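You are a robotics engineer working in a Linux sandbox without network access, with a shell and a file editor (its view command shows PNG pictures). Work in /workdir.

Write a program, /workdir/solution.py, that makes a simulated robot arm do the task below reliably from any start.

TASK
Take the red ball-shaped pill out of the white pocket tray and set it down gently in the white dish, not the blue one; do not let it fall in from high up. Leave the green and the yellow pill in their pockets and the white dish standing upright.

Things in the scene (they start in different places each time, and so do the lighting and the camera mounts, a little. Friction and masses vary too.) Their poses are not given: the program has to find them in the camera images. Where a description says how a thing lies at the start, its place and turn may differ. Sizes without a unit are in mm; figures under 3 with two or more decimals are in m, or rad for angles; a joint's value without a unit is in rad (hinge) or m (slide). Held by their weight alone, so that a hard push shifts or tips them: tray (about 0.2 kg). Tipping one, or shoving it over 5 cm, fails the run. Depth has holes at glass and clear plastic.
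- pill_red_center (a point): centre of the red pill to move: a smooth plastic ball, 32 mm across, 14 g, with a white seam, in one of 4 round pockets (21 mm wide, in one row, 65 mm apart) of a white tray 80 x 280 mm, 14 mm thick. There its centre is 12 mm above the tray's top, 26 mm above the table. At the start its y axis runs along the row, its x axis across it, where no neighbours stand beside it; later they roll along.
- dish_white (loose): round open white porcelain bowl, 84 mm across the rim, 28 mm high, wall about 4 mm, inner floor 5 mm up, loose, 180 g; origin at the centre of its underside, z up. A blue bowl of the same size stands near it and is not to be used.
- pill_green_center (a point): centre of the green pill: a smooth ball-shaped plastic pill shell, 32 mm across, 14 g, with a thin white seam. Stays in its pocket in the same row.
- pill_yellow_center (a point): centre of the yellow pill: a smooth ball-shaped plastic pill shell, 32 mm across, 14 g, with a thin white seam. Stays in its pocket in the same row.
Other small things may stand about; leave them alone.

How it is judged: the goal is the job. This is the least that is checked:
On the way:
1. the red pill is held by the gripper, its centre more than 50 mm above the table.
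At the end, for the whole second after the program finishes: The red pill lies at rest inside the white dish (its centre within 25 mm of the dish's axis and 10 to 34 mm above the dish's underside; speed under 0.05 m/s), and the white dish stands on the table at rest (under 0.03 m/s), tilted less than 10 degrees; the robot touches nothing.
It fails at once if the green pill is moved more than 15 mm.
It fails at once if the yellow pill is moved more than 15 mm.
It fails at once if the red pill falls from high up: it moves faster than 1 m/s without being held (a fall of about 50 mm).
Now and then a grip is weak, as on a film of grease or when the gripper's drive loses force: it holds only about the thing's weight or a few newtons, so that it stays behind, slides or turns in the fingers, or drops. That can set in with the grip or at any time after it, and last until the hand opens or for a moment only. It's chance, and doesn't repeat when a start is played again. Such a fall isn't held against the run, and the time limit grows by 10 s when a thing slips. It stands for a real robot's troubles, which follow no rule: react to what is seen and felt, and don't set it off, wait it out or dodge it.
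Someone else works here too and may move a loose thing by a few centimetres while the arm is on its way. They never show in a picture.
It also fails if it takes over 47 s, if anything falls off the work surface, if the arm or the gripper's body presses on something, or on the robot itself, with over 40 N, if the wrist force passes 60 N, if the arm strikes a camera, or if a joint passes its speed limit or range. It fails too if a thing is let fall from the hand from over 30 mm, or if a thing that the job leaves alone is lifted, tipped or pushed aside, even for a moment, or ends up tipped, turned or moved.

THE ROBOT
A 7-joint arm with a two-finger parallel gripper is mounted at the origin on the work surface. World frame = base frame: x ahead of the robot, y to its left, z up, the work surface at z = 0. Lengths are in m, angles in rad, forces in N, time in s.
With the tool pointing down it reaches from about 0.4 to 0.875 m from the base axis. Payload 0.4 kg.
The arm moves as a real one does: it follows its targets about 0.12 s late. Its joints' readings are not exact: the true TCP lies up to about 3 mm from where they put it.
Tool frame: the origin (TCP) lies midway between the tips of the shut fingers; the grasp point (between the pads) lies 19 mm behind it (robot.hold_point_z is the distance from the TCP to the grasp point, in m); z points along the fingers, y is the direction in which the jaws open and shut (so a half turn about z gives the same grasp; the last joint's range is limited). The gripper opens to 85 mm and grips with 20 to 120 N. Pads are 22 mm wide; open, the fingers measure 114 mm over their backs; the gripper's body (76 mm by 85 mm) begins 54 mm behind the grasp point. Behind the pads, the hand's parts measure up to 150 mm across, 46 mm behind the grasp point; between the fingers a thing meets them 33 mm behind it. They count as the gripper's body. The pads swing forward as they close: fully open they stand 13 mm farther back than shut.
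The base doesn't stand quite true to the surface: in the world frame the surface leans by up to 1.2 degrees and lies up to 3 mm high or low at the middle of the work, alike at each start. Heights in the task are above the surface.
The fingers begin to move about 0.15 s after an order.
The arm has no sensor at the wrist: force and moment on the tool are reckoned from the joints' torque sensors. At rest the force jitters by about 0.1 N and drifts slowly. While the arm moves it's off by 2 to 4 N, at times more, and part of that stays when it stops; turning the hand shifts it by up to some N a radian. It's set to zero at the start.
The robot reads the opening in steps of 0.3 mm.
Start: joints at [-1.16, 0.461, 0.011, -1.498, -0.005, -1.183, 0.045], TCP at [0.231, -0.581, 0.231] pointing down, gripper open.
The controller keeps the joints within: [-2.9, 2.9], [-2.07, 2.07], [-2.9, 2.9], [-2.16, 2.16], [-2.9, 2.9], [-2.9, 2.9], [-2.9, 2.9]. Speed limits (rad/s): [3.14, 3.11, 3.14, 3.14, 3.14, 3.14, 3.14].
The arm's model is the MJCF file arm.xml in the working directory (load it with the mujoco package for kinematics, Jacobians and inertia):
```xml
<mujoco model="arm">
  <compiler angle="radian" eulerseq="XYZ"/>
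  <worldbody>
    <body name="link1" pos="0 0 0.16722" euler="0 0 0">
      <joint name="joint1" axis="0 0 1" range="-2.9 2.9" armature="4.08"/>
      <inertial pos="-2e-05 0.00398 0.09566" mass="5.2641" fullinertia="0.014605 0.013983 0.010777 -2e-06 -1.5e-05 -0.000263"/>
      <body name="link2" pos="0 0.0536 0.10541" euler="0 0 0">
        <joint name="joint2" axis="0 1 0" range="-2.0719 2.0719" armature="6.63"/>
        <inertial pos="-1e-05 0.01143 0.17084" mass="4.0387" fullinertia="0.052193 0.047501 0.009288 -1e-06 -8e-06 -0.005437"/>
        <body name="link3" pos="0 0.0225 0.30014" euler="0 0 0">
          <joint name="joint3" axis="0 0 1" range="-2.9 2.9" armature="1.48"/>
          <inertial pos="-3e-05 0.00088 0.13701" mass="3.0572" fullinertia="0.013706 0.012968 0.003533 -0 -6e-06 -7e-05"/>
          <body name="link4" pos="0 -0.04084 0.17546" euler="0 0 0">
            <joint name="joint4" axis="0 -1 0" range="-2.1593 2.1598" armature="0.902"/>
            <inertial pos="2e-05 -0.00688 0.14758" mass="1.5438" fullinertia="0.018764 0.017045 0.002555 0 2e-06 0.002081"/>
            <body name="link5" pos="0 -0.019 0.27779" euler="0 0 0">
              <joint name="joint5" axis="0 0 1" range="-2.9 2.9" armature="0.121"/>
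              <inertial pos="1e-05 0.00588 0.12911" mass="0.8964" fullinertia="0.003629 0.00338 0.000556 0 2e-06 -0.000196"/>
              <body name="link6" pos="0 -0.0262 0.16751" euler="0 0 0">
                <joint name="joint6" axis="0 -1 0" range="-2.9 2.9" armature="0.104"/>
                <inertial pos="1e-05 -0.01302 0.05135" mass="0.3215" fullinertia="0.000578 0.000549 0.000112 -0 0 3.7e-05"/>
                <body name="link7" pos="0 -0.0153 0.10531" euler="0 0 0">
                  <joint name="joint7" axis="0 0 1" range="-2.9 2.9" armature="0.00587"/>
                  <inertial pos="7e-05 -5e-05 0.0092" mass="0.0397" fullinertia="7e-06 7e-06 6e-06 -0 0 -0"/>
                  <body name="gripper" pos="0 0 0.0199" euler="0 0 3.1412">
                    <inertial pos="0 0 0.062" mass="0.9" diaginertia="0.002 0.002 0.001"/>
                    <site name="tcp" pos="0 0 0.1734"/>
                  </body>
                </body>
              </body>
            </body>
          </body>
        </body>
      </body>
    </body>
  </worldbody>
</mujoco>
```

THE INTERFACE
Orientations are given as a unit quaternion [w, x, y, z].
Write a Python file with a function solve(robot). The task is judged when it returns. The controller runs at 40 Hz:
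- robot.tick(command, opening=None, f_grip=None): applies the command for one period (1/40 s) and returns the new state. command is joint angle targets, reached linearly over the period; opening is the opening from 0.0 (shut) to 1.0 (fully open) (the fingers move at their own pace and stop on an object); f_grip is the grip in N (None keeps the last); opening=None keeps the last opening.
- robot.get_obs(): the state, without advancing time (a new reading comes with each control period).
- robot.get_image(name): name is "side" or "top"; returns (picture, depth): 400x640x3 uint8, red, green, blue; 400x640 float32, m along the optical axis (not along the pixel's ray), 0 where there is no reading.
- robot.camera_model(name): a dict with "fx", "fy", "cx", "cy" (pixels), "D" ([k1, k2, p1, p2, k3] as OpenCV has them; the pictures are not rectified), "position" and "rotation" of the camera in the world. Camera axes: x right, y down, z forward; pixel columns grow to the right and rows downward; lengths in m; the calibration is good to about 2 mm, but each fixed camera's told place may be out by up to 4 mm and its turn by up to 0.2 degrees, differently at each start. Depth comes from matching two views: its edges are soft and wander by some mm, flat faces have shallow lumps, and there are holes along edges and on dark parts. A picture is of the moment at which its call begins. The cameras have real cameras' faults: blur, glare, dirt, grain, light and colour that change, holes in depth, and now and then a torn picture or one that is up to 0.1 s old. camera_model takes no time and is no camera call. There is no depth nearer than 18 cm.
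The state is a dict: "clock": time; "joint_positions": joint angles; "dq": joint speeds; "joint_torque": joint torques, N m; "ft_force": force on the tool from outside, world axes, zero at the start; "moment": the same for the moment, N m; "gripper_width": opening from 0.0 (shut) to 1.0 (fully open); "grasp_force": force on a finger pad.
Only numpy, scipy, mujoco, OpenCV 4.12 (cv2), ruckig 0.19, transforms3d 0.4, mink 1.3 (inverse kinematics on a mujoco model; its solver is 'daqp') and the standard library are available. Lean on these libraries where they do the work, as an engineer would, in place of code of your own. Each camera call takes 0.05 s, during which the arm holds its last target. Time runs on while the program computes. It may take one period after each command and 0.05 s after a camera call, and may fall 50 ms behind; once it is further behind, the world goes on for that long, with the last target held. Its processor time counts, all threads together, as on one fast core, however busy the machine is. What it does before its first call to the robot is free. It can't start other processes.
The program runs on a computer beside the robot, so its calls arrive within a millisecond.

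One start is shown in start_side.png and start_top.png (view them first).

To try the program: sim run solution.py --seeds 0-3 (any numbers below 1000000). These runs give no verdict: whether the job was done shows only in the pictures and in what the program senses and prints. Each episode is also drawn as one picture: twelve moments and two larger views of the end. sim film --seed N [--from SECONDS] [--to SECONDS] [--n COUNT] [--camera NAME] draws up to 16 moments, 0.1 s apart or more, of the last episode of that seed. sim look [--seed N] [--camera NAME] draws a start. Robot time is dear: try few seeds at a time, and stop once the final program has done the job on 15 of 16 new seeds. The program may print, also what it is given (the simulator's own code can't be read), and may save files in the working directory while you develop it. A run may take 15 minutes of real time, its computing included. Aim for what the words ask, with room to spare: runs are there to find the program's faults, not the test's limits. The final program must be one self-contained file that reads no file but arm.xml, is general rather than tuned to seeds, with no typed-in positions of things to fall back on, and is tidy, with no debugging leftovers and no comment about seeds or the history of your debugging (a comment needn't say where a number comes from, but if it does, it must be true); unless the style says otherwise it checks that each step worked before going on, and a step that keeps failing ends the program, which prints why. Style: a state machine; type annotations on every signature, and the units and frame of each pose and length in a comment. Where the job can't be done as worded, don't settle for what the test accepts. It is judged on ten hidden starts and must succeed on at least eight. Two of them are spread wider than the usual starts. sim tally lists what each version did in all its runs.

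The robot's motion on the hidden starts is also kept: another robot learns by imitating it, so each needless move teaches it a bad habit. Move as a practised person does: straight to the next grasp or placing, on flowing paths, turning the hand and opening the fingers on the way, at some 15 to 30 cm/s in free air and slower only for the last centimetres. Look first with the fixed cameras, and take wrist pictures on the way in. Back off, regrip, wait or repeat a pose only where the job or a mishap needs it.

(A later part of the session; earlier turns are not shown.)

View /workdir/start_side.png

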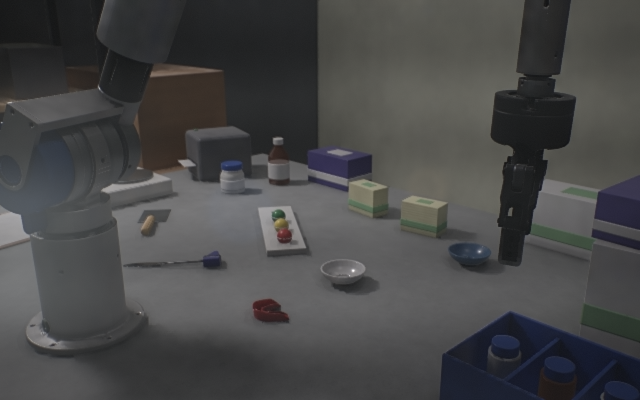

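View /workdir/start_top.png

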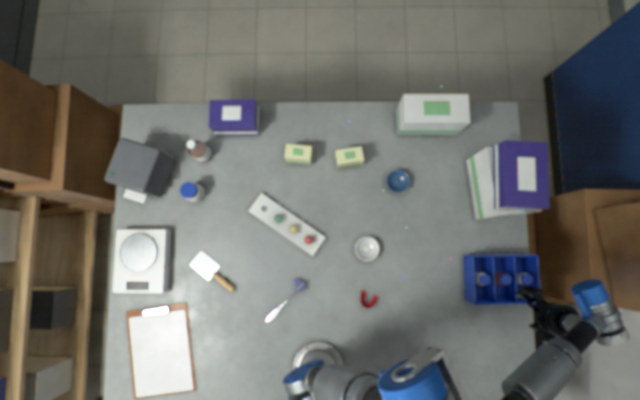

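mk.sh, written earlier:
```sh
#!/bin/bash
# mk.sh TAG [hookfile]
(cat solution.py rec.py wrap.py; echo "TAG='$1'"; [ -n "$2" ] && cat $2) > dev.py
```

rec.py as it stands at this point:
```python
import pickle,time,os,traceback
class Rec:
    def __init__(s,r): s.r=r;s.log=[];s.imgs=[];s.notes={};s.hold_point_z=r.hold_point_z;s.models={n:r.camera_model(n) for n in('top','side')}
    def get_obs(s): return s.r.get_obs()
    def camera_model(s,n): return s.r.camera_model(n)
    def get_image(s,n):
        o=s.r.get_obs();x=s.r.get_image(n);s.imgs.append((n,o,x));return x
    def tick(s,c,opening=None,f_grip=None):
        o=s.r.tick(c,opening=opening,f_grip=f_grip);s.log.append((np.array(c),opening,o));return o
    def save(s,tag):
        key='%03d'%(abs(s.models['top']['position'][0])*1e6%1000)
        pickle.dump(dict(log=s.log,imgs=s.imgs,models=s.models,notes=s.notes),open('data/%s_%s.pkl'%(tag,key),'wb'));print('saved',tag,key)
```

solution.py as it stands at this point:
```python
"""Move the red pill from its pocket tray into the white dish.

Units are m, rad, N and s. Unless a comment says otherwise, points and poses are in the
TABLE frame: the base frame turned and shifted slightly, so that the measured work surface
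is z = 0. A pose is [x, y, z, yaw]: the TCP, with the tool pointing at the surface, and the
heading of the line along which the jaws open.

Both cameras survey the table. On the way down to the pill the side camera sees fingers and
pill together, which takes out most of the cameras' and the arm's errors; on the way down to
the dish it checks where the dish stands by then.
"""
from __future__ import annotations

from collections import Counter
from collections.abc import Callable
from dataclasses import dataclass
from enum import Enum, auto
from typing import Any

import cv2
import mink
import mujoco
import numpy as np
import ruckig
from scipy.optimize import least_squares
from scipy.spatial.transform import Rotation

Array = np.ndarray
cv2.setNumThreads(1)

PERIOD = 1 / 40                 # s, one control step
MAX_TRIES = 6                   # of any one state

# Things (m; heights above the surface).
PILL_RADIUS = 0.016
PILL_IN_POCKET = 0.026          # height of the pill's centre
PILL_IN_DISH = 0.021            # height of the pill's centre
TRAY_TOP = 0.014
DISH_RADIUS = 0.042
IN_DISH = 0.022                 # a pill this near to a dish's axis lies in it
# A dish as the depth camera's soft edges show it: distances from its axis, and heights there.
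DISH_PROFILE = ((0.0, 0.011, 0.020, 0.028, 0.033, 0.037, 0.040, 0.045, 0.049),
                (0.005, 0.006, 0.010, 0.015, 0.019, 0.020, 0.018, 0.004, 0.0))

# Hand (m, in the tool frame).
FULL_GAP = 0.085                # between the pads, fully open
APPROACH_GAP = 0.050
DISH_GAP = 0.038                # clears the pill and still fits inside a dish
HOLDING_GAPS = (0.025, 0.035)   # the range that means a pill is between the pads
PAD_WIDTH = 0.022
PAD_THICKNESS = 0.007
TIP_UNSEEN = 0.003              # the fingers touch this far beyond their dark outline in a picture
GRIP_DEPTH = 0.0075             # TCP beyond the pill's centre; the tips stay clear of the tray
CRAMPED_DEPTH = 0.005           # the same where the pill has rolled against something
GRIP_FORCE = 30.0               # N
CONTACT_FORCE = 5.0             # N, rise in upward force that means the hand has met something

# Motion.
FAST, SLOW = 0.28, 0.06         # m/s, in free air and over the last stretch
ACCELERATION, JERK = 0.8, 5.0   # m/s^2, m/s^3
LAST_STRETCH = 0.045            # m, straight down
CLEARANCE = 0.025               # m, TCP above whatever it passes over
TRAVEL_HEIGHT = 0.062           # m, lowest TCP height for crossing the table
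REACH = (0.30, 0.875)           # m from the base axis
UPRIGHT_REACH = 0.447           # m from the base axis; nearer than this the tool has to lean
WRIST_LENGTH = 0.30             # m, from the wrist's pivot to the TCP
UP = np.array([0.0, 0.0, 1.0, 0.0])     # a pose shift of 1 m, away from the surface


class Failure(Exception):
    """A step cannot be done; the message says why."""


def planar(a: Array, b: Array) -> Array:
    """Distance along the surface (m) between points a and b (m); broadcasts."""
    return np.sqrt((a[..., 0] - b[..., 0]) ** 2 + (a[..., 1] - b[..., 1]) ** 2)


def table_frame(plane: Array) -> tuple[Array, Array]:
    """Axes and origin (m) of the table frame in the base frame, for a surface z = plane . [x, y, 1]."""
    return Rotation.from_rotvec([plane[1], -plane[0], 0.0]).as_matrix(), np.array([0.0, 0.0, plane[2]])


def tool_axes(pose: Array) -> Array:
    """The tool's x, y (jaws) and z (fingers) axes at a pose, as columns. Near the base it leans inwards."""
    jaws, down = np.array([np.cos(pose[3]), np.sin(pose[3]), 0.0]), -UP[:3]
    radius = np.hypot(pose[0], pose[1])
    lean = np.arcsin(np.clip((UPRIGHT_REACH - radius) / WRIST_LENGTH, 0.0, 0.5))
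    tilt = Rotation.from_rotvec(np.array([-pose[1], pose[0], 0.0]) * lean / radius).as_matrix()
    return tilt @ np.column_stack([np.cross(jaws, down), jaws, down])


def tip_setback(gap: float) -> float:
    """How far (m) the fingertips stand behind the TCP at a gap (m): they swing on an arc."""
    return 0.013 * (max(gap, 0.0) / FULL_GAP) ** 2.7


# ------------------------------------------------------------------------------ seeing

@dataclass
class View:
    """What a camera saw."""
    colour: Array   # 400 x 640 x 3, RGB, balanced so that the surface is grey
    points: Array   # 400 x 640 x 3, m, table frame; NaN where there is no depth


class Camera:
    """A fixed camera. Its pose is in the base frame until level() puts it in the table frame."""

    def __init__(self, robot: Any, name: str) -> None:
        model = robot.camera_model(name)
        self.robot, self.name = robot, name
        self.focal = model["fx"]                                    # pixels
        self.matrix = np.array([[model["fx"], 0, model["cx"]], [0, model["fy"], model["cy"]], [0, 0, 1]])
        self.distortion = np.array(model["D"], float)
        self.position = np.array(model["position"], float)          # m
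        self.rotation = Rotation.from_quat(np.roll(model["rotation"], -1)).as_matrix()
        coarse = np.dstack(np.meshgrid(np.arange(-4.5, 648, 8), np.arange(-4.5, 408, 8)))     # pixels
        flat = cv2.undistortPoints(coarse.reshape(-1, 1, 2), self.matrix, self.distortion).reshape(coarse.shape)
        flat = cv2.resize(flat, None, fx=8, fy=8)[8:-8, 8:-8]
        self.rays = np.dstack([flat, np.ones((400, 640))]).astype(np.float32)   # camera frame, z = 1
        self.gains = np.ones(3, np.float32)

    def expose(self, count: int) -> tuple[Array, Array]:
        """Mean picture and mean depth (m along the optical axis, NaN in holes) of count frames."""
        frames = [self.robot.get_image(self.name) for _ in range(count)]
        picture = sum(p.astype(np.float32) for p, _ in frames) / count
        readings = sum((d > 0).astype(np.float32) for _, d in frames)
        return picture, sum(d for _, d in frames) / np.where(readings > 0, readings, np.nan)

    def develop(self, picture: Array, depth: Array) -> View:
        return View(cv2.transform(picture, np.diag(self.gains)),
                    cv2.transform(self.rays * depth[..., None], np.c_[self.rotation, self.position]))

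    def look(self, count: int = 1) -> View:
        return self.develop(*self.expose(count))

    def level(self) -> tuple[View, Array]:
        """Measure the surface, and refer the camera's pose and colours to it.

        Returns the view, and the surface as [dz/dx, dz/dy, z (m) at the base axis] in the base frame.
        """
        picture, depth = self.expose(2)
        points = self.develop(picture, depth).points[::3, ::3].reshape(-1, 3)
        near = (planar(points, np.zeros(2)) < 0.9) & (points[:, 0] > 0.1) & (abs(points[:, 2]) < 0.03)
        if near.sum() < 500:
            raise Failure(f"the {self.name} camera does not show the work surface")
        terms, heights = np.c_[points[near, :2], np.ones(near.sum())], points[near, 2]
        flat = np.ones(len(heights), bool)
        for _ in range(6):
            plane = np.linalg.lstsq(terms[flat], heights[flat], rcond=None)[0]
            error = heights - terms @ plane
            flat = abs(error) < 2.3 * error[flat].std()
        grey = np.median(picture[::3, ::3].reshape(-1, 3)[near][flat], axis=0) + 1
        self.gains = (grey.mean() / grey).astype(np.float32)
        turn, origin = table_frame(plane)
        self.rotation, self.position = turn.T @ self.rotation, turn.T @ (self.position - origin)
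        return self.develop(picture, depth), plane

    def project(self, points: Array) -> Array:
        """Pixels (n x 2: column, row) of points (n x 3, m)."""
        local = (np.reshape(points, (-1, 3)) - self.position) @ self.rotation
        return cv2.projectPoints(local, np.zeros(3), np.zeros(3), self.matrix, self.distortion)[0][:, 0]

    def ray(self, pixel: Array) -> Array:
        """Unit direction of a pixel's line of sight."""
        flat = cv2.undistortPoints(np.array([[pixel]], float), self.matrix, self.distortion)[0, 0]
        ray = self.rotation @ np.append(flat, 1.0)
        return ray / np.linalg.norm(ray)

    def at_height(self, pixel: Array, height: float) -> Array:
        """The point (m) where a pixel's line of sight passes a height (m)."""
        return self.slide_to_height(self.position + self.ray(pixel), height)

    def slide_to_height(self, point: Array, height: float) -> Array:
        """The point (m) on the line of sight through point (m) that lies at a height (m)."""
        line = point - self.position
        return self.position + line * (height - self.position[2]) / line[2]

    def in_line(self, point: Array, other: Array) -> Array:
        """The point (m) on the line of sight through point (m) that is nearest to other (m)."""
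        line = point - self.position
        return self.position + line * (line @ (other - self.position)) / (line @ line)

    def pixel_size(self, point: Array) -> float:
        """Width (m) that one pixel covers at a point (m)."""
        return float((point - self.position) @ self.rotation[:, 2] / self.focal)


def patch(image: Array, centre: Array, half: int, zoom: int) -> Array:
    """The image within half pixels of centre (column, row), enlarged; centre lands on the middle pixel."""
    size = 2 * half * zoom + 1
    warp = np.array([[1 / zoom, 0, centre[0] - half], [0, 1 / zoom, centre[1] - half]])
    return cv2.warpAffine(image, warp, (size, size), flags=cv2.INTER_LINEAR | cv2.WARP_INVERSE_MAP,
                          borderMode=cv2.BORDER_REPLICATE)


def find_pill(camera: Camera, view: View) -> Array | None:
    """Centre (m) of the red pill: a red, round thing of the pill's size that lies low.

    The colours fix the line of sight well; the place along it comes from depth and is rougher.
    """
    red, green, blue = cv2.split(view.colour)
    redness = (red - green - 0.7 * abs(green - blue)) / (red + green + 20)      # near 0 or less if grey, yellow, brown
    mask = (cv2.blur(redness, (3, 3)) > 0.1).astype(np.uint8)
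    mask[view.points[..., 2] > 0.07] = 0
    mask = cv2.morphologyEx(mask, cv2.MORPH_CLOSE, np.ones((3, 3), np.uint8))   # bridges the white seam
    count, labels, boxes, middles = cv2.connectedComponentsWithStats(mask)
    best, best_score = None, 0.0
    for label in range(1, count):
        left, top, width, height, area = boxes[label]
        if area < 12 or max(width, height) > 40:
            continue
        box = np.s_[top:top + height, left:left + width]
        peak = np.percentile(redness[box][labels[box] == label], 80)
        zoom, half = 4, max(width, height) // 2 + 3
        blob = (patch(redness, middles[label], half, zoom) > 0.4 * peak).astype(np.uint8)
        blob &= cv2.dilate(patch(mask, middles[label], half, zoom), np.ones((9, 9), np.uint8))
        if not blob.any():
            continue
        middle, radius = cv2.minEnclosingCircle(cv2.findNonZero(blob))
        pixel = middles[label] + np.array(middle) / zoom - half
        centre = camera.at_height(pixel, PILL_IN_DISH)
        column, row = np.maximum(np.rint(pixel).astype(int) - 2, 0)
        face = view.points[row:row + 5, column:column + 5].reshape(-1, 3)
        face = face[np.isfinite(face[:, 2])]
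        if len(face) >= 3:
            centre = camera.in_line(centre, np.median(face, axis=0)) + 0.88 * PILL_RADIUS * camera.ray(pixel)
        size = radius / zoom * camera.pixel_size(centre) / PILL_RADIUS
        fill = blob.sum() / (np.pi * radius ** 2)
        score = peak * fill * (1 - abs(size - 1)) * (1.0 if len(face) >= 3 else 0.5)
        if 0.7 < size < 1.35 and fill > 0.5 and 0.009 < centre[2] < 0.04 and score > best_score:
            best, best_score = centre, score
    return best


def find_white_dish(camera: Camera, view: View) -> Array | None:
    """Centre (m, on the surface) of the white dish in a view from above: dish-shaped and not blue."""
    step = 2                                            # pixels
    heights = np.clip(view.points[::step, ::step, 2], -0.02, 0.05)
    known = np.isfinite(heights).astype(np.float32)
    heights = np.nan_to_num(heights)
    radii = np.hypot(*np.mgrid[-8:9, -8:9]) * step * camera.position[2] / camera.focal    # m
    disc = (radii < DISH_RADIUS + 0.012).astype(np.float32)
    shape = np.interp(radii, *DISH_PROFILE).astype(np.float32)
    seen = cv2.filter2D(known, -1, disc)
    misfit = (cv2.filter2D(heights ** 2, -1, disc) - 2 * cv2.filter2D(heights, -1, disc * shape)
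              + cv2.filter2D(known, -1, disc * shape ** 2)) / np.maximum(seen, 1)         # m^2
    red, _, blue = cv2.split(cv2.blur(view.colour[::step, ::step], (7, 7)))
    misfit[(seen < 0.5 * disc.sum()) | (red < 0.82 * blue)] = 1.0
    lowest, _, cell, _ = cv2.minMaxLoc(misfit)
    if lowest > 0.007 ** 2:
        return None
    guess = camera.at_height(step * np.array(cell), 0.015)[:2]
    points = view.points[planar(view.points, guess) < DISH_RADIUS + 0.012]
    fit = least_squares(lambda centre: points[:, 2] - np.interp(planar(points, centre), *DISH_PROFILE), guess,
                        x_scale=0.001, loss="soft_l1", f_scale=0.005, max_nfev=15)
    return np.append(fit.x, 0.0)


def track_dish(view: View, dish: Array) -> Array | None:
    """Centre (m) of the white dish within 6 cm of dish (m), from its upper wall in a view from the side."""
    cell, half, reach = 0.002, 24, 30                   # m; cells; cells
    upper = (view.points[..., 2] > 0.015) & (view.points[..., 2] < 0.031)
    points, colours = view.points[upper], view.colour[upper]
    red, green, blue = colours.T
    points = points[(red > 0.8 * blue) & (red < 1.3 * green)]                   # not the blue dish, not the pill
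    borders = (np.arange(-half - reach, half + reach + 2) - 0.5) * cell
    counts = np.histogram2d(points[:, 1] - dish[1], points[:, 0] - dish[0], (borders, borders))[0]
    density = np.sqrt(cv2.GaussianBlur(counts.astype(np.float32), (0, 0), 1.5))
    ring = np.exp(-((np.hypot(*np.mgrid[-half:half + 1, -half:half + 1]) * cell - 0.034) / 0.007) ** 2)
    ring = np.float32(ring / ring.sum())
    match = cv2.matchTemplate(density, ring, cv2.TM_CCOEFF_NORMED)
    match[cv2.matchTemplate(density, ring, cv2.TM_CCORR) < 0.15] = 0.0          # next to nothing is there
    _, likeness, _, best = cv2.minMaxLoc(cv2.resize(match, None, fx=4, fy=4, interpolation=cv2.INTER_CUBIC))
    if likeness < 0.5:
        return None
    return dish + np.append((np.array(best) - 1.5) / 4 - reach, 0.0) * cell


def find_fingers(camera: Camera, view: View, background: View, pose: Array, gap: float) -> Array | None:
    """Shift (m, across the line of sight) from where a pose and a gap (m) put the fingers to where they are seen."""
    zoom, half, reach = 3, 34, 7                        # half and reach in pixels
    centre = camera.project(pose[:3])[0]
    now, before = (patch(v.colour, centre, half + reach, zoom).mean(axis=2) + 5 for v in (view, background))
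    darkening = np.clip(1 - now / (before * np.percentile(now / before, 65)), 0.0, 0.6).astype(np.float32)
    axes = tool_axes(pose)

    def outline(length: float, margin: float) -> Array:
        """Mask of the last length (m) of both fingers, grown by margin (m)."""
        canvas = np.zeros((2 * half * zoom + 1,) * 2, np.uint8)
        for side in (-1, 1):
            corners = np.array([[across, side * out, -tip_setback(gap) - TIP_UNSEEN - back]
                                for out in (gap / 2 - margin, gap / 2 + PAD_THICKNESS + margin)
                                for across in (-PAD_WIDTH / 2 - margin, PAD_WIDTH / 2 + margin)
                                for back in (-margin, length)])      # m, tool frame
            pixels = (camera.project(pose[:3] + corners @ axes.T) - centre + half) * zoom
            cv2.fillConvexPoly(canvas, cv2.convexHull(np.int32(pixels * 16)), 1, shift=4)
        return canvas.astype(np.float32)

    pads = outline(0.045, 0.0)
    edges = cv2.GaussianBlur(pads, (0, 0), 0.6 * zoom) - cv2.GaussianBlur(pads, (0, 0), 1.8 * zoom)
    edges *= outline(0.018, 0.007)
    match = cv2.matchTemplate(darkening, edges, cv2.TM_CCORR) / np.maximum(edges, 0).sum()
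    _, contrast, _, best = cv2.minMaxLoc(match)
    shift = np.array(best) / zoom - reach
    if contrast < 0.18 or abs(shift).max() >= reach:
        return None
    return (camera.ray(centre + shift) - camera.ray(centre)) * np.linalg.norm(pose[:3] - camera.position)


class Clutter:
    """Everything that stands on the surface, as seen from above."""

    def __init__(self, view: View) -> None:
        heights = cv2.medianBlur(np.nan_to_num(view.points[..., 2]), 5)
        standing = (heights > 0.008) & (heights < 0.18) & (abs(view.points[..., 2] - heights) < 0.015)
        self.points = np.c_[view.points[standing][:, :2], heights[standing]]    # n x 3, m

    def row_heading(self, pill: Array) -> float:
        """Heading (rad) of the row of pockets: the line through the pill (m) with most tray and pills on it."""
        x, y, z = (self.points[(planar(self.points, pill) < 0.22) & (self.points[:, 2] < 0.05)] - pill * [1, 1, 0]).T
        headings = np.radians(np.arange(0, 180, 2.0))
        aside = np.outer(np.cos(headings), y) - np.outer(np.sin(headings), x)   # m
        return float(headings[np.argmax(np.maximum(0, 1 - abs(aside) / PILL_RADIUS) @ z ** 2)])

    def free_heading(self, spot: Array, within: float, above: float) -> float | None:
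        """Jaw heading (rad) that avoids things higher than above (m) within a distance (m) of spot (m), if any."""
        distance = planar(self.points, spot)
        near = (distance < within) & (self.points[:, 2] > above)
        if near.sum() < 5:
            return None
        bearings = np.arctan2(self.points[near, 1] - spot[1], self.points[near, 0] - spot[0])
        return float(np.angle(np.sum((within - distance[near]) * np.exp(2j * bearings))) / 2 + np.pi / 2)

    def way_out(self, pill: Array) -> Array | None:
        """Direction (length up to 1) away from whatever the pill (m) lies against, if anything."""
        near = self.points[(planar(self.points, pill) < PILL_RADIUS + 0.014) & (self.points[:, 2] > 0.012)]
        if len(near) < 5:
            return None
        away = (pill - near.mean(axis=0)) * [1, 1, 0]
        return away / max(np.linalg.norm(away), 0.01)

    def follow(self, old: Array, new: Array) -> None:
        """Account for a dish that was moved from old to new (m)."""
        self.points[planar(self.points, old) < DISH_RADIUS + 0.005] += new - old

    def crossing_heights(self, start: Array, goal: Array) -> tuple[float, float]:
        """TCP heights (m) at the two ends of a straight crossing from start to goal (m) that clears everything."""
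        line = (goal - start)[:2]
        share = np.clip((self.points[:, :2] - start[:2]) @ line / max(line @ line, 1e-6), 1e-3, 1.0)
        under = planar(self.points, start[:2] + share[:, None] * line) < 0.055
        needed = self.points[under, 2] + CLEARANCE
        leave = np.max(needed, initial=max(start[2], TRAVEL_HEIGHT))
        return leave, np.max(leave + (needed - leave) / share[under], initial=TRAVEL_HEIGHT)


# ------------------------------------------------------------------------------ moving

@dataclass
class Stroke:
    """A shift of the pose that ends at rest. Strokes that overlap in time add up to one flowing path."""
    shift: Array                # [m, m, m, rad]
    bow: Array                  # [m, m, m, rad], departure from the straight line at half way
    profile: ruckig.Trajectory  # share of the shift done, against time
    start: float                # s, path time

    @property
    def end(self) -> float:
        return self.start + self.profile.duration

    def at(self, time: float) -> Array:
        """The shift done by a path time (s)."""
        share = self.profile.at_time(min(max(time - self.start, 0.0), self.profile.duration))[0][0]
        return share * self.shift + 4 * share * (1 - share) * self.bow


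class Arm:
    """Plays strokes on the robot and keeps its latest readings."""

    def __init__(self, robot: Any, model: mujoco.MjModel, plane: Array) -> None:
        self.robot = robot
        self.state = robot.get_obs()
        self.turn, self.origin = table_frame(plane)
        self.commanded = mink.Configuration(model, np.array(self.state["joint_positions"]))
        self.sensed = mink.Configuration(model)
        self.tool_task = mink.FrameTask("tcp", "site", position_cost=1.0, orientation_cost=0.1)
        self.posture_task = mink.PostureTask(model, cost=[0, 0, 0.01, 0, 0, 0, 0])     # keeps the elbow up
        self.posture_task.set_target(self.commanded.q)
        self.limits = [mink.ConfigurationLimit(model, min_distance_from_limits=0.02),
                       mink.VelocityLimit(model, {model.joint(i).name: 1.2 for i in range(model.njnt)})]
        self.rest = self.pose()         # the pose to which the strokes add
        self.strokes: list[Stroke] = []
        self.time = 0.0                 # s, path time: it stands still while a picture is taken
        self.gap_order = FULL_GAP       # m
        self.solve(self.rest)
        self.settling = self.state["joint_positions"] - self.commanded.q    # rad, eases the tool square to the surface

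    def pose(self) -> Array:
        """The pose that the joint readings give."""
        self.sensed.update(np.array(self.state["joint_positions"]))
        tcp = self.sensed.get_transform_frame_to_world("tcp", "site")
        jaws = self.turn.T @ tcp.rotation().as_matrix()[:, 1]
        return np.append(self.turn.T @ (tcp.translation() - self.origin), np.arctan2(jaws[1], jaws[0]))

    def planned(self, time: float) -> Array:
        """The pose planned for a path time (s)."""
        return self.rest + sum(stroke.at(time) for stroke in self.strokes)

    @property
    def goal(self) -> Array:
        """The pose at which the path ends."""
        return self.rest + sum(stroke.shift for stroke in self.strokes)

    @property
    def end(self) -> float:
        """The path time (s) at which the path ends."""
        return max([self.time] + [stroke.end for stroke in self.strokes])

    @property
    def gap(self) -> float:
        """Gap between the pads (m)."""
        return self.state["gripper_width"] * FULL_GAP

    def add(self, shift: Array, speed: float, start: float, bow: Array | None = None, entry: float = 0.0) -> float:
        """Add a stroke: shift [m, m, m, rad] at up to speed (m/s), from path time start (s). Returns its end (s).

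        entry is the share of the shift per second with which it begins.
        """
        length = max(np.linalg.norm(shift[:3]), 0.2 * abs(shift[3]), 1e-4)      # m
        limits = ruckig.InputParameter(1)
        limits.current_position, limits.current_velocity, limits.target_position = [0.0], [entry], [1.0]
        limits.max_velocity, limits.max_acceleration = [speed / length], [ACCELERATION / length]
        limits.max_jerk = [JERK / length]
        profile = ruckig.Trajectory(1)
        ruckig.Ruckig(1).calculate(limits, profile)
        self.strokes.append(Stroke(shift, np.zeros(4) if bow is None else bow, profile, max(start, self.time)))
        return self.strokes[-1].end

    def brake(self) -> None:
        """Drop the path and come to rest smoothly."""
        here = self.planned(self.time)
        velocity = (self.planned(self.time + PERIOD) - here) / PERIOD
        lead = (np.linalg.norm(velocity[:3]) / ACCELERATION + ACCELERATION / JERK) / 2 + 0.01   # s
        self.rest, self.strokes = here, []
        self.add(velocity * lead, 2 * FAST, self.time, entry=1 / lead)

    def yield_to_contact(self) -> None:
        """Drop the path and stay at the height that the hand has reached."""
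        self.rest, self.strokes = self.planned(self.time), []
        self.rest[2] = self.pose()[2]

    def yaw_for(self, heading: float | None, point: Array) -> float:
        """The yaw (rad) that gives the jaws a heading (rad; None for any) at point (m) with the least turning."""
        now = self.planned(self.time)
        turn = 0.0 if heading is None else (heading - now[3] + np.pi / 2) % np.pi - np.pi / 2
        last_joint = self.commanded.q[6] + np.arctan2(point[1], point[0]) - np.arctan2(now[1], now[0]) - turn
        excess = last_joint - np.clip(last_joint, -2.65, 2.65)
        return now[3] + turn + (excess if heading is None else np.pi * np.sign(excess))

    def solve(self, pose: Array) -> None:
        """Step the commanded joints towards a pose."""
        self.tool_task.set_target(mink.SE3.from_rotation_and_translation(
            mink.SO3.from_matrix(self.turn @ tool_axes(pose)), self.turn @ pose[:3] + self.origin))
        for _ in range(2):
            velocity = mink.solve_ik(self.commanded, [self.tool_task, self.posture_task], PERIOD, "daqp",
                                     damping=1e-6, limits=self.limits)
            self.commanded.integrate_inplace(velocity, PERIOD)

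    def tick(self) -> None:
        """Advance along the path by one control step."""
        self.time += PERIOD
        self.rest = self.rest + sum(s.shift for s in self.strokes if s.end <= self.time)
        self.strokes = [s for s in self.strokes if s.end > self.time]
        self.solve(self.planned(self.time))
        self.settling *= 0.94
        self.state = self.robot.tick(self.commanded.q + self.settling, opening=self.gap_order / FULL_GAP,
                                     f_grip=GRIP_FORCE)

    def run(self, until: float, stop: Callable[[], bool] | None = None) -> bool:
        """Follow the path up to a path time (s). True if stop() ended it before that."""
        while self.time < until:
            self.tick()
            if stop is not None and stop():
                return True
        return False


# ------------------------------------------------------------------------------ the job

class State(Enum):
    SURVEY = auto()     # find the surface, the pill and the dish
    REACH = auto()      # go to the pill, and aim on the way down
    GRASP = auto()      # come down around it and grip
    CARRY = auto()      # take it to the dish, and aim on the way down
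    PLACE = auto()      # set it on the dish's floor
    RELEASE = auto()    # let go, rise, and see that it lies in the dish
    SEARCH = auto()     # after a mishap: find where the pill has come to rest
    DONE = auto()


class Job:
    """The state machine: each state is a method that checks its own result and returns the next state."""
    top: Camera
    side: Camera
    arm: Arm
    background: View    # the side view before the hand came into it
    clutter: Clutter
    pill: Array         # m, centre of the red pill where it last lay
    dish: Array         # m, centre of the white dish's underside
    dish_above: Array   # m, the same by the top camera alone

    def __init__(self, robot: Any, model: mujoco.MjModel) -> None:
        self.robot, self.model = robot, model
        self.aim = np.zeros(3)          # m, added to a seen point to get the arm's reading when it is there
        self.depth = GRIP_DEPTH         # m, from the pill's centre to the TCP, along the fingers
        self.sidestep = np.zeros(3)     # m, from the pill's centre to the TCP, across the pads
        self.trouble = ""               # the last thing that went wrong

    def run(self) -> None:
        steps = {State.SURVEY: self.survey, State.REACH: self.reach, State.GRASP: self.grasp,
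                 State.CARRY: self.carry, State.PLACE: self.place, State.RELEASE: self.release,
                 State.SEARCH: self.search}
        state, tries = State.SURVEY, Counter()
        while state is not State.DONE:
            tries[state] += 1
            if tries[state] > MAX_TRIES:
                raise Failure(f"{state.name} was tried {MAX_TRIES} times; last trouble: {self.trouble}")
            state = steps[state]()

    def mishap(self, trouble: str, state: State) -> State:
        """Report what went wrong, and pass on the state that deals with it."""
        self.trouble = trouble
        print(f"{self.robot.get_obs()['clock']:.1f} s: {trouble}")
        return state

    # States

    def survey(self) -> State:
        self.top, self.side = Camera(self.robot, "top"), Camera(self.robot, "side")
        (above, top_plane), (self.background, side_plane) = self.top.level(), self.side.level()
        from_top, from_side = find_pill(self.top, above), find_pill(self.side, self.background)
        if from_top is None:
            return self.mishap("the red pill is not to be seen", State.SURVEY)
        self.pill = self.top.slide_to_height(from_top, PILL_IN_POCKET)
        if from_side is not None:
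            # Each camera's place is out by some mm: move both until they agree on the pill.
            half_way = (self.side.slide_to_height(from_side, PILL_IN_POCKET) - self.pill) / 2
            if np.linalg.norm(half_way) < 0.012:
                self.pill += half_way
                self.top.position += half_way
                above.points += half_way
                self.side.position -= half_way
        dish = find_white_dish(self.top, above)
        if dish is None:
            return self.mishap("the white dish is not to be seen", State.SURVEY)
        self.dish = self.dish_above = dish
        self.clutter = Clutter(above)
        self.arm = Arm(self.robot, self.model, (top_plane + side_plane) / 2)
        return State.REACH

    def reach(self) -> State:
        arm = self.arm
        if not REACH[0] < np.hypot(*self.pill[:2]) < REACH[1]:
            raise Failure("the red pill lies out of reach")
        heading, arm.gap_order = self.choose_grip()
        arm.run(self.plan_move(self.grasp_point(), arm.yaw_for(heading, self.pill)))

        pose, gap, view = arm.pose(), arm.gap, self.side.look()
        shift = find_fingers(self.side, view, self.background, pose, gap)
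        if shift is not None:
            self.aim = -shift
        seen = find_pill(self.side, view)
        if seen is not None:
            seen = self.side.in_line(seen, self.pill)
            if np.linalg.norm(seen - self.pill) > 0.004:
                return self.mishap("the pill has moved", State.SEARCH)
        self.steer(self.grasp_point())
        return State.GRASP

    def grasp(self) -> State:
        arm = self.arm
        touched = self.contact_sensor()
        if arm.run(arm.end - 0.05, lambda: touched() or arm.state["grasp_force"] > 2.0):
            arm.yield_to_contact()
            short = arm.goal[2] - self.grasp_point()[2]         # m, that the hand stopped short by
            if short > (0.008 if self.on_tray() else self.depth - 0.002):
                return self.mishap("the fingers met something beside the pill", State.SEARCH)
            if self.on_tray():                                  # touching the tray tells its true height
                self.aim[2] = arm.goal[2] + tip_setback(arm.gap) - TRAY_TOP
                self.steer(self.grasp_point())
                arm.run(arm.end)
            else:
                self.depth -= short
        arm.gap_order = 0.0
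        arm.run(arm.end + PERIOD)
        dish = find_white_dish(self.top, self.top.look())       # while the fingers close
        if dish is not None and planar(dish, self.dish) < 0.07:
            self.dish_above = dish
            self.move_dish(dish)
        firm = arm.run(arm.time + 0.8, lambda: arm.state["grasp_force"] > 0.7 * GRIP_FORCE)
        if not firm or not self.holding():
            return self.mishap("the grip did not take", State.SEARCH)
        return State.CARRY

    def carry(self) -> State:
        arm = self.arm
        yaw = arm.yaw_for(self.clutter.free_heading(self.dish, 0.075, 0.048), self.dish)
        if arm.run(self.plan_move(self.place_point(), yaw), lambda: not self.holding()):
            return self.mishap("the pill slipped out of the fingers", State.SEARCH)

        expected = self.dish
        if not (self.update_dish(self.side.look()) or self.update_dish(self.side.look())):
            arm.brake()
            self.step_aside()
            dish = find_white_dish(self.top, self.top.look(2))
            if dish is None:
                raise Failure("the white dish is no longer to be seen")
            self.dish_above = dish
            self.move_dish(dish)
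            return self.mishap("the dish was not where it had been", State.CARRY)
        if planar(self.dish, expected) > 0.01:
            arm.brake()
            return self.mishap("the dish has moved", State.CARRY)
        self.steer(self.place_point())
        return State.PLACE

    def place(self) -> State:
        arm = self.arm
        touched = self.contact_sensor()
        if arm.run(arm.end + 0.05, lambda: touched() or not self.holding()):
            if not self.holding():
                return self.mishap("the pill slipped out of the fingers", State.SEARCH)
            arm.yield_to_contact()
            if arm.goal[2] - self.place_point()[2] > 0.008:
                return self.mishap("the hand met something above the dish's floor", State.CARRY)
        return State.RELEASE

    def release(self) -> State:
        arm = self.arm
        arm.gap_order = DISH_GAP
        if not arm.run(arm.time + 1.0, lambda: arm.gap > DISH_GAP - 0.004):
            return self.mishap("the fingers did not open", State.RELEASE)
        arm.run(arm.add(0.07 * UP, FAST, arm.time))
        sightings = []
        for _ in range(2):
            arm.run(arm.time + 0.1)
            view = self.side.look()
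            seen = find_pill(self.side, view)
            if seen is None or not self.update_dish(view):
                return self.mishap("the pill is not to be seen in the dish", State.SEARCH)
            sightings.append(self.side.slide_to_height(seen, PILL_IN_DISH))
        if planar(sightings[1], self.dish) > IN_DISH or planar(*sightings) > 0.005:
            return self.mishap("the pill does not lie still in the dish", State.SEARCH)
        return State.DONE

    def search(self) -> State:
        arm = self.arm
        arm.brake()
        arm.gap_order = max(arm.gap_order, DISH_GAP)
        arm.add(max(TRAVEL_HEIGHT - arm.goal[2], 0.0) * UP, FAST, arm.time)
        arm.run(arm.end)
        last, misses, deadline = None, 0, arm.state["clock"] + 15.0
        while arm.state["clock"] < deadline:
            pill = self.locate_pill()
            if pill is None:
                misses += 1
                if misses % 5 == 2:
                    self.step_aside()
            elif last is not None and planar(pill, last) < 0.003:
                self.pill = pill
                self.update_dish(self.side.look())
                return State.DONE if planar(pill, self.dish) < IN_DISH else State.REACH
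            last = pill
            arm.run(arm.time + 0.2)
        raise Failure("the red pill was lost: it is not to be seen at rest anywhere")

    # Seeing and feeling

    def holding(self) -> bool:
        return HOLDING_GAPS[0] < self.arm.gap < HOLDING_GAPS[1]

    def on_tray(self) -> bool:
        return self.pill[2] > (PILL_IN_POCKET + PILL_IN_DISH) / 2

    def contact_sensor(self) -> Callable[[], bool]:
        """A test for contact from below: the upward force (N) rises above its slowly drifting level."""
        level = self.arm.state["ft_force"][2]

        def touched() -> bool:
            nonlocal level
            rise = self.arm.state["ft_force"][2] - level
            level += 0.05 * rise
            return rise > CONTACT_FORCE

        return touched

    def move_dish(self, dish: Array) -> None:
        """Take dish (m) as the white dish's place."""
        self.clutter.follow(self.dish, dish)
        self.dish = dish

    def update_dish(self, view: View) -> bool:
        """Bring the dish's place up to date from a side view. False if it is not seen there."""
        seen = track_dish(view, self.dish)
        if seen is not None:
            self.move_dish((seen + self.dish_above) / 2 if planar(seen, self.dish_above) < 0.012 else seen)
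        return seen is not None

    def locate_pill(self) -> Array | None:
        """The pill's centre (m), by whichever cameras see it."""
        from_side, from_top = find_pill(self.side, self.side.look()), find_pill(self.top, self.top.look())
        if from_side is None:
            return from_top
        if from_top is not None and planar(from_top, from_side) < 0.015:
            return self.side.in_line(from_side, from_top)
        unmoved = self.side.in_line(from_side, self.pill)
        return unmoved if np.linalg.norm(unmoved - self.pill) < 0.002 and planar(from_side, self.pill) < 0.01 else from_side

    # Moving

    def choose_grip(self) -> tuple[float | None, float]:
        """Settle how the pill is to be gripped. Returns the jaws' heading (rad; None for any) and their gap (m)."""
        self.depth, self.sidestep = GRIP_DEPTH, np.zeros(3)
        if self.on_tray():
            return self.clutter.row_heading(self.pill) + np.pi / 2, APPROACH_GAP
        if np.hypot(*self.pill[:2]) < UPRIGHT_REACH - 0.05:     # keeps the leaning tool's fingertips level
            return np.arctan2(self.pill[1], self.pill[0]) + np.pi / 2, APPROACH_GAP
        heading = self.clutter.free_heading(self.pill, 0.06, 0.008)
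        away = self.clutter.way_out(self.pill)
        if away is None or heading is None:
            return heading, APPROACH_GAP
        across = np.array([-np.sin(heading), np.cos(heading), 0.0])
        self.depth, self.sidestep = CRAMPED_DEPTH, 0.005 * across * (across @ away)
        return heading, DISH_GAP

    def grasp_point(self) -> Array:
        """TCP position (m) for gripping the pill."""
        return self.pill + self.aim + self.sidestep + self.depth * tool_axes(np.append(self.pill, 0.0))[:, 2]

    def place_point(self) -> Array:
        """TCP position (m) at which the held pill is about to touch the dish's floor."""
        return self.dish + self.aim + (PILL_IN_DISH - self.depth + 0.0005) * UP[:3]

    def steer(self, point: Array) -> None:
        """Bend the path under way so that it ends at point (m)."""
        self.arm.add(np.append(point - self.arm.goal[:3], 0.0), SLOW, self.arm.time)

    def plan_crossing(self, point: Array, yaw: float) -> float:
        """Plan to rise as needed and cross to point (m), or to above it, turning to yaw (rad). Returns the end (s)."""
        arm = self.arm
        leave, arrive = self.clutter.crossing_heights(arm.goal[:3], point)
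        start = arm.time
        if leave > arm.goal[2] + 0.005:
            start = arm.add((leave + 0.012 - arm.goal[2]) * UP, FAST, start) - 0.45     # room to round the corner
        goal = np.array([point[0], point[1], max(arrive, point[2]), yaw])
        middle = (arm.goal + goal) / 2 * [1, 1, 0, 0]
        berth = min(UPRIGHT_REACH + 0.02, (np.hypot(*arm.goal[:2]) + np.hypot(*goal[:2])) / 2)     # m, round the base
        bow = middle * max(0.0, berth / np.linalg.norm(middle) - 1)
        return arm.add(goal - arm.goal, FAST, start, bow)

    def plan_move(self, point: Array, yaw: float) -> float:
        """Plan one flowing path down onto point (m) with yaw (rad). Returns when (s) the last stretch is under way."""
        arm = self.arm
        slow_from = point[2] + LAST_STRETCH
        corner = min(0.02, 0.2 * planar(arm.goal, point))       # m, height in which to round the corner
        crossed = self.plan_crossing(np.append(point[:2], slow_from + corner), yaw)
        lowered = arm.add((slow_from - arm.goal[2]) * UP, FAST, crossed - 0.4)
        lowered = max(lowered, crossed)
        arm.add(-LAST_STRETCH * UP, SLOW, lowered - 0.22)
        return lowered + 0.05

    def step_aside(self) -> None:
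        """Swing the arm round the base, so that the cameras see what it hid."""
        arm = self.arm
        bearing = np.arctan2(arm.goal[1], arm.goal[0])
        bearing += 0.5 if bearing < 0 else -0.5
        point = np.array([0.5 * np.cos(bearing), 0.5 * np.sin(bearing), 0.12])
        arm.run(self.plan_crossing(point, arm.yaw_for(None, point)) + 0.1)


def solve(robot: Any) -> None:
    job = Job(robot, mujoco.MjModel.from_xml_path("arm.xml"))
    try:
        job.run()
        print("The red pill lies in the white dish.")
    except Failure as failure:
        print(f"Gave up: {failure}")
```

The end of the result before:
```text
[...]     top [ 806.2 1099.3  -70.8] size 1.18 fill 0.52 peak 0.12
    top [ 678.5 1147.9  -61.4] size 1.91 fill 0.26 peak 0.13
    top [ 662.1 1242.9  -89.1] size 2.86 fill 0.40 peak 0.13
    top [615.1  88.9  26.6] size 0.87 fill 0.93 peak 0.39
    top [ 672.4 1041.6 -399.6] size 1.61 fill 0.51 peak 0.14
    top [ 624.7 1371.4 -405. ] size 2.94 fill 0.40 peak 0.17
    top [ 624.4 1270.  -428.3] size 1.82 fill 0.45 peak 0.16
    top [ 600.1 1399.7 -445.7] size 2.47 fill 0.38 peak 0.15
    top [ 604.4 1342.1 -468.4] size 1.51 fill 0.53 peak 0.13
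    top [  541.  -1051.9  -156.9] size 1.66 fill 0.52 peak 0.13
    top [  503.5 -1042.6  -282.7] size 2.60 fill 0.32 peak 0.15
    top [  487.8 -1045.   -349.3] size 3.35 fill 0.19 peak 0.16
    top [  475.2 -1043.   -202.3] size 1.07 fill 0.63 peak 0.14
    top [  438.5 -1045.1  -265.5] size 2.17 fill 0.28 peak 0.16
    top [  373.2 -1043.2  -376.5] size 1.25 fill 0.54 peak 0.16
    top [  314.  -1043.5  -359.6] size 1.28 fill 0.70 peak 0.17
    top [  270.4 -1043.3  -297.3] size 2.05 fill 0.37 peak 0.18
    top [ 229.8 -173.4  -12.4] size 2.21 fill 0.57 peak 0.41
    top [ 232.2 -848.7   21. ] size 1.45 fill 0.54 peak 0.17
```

```bash
cd /workdir; python - <<'E'
s=open('solution.py').read()
def rep(a,b):
    global s
    assert s.count(a)==1,(s.count(a),a)
    s=s.replace(a,b)
rep('TM_CCORR) < 0.15] = 0.0          #','TM_CCORR) < 0.3] = 0.0           #')
rep('likeness < 0.5:','likeness < 0.57:')
rep('''        if not blob.any():
''','''        if peak < 0.14 or not blob.any():
''')
rep('''camera.ray(pixel)
        size =''','''camera.ray(pixel)
        elif peak < 0.25:                               # without depth, only a strong red will do
            continue
        size =''')
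rep('''        score = peak * fill * (1 - abs(size - 1)) * (1.0 if len(face) >= 3 else 0.5)
        if 0.7 < size < 1.35 and fill > 0.5 and 0.009 < centre[2] < 0.04 and score > best_score:
''','''        score = peak * fill * (1 - abs(size - 1))
        on_table = 0.01 < centre[2] < 0.04 and np.hypot(*centre[:2]) < 0.95
        if on_table and 0.7 < size < 1.35 and fill > 0.5 and score > best_score:
''')
rep('''        near = self.points[(planar(self.points, pill) < PILL_RADIUS + 0.014) & (self.points[:, 2] > 0.012)]
''','''        near = self.points[(planar(self.points, pill) < 0.036) & (self.points[:, 2] > pill[2] - 0.006)]
''')
rep("max(np.linalg.norm(away), 0.01)","max(np.linalg.norm(away), 0.02)")
rep("self.clutter.free_heading(self.pill, 0.06, 0.008)","self.clutter.free_heading(self.pill, 0.06, self.pill[2] - 0.008)")
rep('''        return self.pill[2] > (PILL_IN_POCKET + PILL_IN_DISH) / 2
''','''        """Whether the pill is in or beside its own pocket."""
        return self.pill[2] > PILL_IN_DISH and planar(self.pill, self.pocket) < 0.055
''')
rep("self.clutter.row_heading(self.pill) + np.pi / 2, APP","self.clutter.row_heading(self.pocket) + np.pi / 2, APP")
rep('''        self.dish = self.dish_above = dish
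        self.clutter = Clutter(above)''','''        self.pocket, self.dish, self.dish_above = self.pill, dish, dish
        self.clutter = Clutter(above)''')
rep('''    dish: Array         # m, centre of the white''','''    pocket: Array       # m, the same at the start
    dish: Array         # m, centre of the white''')
open('solution.py','w').write(s)
s=open('rec.py').read().replace("imgs=s.imgs,","imgs=s.imgs[:26],");open('rec.py','w').write(s)
E
cat > hook2.py <<'E'
def hook(r):
    key='%03d'%(abs(r.models['top']['position'][0])*1e6%1000)
    mode=MODES[key];print('mode',mode)
    if isinstance(mode,float):
        tick=r.tick;st={'t':None}
        def t(c,opening=None,f_grip=None):
            o=r.get_obs()
            if st['t'] is None and o['grasp_force']>20: st['t']=o['clock']+mode
            if st['t'] is not None and st['t']<o['clock']<st['t']+.15 and opening==0: opening=.395
            return tick(c,opening=opening,f_grip=f_grip)
        r.tick=t
    else:
        carry=Job.carry;st={'n':0}
        def c(self):
            if st['n']: return carry(self)
            st['n']=1;a=self.arm;p=np.array(mode)+self.aim
            self.plan_move(p,a.yaw_for(np.arctan2(p[1],p[0])+np.pi/2,p));a.run(a.end+.2);a.gap_order=.038;a.run(a.time+.4)
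            return State.SEARCH
        Job.carry=c
E
(cat hook2.py; echo "MODES={'707':(.598,-.241,.019),'111':(.34,0.0,.012),'844':0.9,'129':2.1}") > h.py; ./mk.sh d2 h.py; sim run dev.py --seeds 0-3; sim tally | tail -2
```

```text
seed 0: ran (15.45 s)
  peaks (forces smoothed over 0.04 s; joint_speed as a share of its limit): {'wrist_N': 2.05, 'joint_speed': 0.56}
  printed:
    mode (0.598, -0.241, 0.019)
      0.20 survey->REACH pill [499.6  79.3  26. ] dish [ 493.7 -287.1] aim [0. 0. 0.] err [0. 0. 0.] gap 85.0 f 0
      3.52 reach->GRASP pill [499.6  79.3  26. ] dish [ 493.7 -287.1] aim [ 0.7 -0.3  0.7] err [-0.3 -0.3 42. ] gap 49.9 f 0
      4.47 grasp->CARRY pill [499.6  79.3  26. ] dish [ 493.8 -285.8] aim [ 0.7 -0.3  0.7] err [-0.2  0.1 -0.3] gap 29.8 f 33
      9.03 search->REACH pill [ 601.1 -232.5   23.1] dish [ 493.2 -285.7] aim [ 0.7 -0.3  0.7] err [-0.4 -0.2  0.3] gap 37.9 f 0
      9.85 reach->GRASP pill [ 601.1 -232.5   23.1] dish [ 493.2 -285.7] aim [0.2 2.  3.6] err [ 2.1 -6.1 40.3] gap 37.9 f 0
      10.72 grasp->CARRY pill [ 601.1 -232.5   23.1] dish [ 493.2 -285.7] aim [0.2 2.  3.6] err [ 0.1  0.2 -0.1] gap 29.8 f 31
      12.12 carry->PLACE pill [ 601.1 -232.5   23.1] dish [ 493.6 -286.1] aim [0.2 2.  3.6] err [ 1.4  0.2 45.9] gap 29.8 f 30
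      12.88 place->RELEASE pill [ 601.1 -232.5   23.1] dish [ 493.6 -286.1] aim [0.2 2.  3.6] err [-0.4  0.2  0.1] gap 29.8 f 30
      14.15 release->DONE pill [ 601.1 -232.5   23.1] dish [ 493.3 -286.2] aim [0.2 2.  3.6] err [-0.7 -0.2 -0.5] gap 37.9 f 0
    The red pill lies in the white dish.
    saved d2 707
seed 1: ran (15.97 s)
  peaks (forces smoothed over 0.04 s; joint_speed as a share of its limit): {'wrist_N': 17.65, 'joint_speed': 0.46}
  printed:
    mode (0.34, 0.0, 0.012)
      0.20 survey->REACH pill [633.6  94.8  26. ] dish [ 535.8 -247.1] aim [0. 0. 0.] err [0. 0. 0.] gap 85.0 f 0
      3.77 reach->GRASP pill [633.6  94.8  26. ] dish [ 535.8 -247.1] aim [ 3.6 -1.2  5.9] err [-4.2  0.5 36.6] gap 49.9 f 0
      4.72 grasp->CARRY pill [633.6  94.8  26. ] dish [ 537.  -247.4] aim [ 3.6 -1.2  5.9] err [0.9 1.2 0.4] gap 29.8 f 33
      9.18 search->REACH pill [348.4   0.9  16.4] dish [ 533.6 -247. ] aim [ 3.6 -1.2  5.9] err [-0.   0.2  0.3] gap 37.9 f 0
      9.62 reach->GRASP pill [348.4   0.9  16.4] dish [ 533.6 -247. ] aim [ 3.7 -0.2  5.8] err [ 1.3 -1.6 42.9] gap 49.9 f 0
      10.57 grasp->CARRY pill [348.4   0.9  16.4] dish [ 538.  -248.5] aim [ 3.7 -0.2  5.8] err [-0.1 -0.1 -0.1] gap 29.8 f 33
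      12.70 carry->PLACE pill [348.4   0.9  16.4] dish [ 533.9 -247.4] aim [ 3.7 -0.2  5.8] err [ 4.1 -0.  42.6] gap 29.8 f 30
      13.40 place->RELEASE pill [348.4   0.9  16.4] dish [ 533.9 -247.4] aim [ 3.7 -0.2  5.8] err [-0.   0.1  0. ] gap 29.8 f 31
      14.68 release->DONE pill [348.4   0.9  16.4] dish [ 534.6 -248. ] aim [ 3.7 -0.2  5.8] err [-0.6 -0.1 -0.4] gap 37.9 f 0
    The red pill lies in the white dish.
    saved d2 111
seed 2: ran (13.95 s)
  peaks (forces smoothed over 0.04 s; joint_speed as a share of its limit): {'wrist_N': 3.51, 'joint_speed': 0.27}; upsets: ['dish_white was moved 19 mm at 2.4 s']
  printed:
    mode 0.9
      0.20 survey->REACH pill [615.1  89.1  26. ] dish [ 632.8 -134.7] aim [0. 0. 0.] err [0. 0. 0.] gap 85.0 f 0
      3.73 reach->GRASP pill [615.1  89.1  26. ] dish [ 632.8 -134.7] aim [ 1.3 -0.9  0.7] err [-1.7  0.2 41.8] gap 49.9 f 0
      4.67 grasp->CARRY pill [615.1  89.1  26. ] dish [ 648.9 -145.2] aim [ 1.3 -0.9  0.7] err [-0.2  0.5 -0.2] gap 29.8 f 33
    6.0 s: the pill slipped out of the fingers
      5.97 carry->SEARCH pill [615.1  89.1  26. ] dish [ 648.9 -145.2] aim [ 1.3 -0.9  0.7] err [-6.  52.2 71.2] gap 24.1 f 0
      7.15 search->REACH pill [654.7 -35.6  15. ] dish [ 647.5 -143.1] aim [ 1.3 -0.9  0.7] err [0.1 0.4 0. ] gap 37.9 f 0
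      8.32 reach->GRASP pill [654.7 -35.6  15. ] dish [ 647.5 -143.1] aim [ 0.3 -0.7 -0.7] err [ 1.8 -2.5 43.6] gap 37.9 f 0
      9.20 grasp->CARRY pill [654.7 -35.6  15. ] dish [ 647.8 -145.1] aim [ 0.3 -0.7 -0.7] err [-0.1  0.  -0.2] gap 29.8 f 30
      10.62 carry->PLACE pill [654.7 -35.6  15. ] dish [ 647.2 -143.5] aim [ 0.3 -0.7 -0.7] err [ 3.1 -1.6 43.6] gap 29.8 f 30
      11.38 place->RELEASE pill [654.7 -35.6  15. ] dish [ 647.2 -143.5] aim [ 0.3 -0.7 -0.7] err [-0.7 -1.  -0.1] gap 29.8 f 30
      12.65 release->DONE pill [654.7 -35.6  15. ] dish [ 646.4 -143.8] aim [ 0.3 -0.7 -0.7] err [-0.2 -0.1  0.3] gap 37.9 f 0
    The red pill lies in the white dish.
    saved d2 844
seed 3: ran (9.97 s)
  peaks (forces smoothed over 0.04 s; joint_speed as a share of its limit): {'wrist_N': 22.62, 'joint_speed': 0.2}; upsets: ['dish_white was moved 25 mm at 1.5 s']
  printed:
    mode 2.1
      0.20 survey->REACH pill [580.7 156.4  26. ] dish [ 552.3 -219.7] aim [0. 0. 0.] err [0. 0. 0.] gap 85.0 f 0
      3.88 reach->GRASP pill [580.7 156.4  26. ] dish [ 552.3 -219.7] aim [0.8 0.7 3.8] err [-1.1 -1.5 38.8] gap 49.9 f 0
      4.83 grasp->CARRY pill [580.7 156.4  26. ] dish [ 538.9 -198.9] aim [0.8 0.7 3.8] err [-0.2  0.1 -0.3] gap 29.8 f 33
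      7.10 carry->PLACE pill [580.7 156.4  26. ] dish [ 539.3 -200.3] aim [0.8 0.7 3.8] err [ 1.5  1.6 42.2] gap 29.8 f 30
    7.3 s: the pill slipped out of the fingers
      7.33 place->SEARCH pill [580.7 156.4  26. ] dish [ 539.3 -200.3] aim [0.8 0.7 3.8] err [ 1.2  0.9 28. ] gap 24.1 f 0
      8.68 search->DONE pill [ 542.3 -195.    22.7] dish [ 538.4 -200.7] aim [0.8 0.7 3.8] err [-0.2 -0.  -0.4] gap 37.9 f 0
    The red pill lies in the white dish.
    saved d2 129
seed 0 drawn, picture: /workdir/pics/film_21_0.png
seed 1 drawn, picture: /workdir/pics/film_21_1.png
seed 2 drawn, picture: /workdir/pics/film_21_2.png
seed 3 drawn, picture: /workdir/pics/film_21_3.png
4 run
version 5, dev.py: 4 runs, on seeds 0-3; peak wrist force 23 N, highest fall 42 mm, largest shift of a thing to be left alone 5 mm
The program as it stands hasn't run.
```

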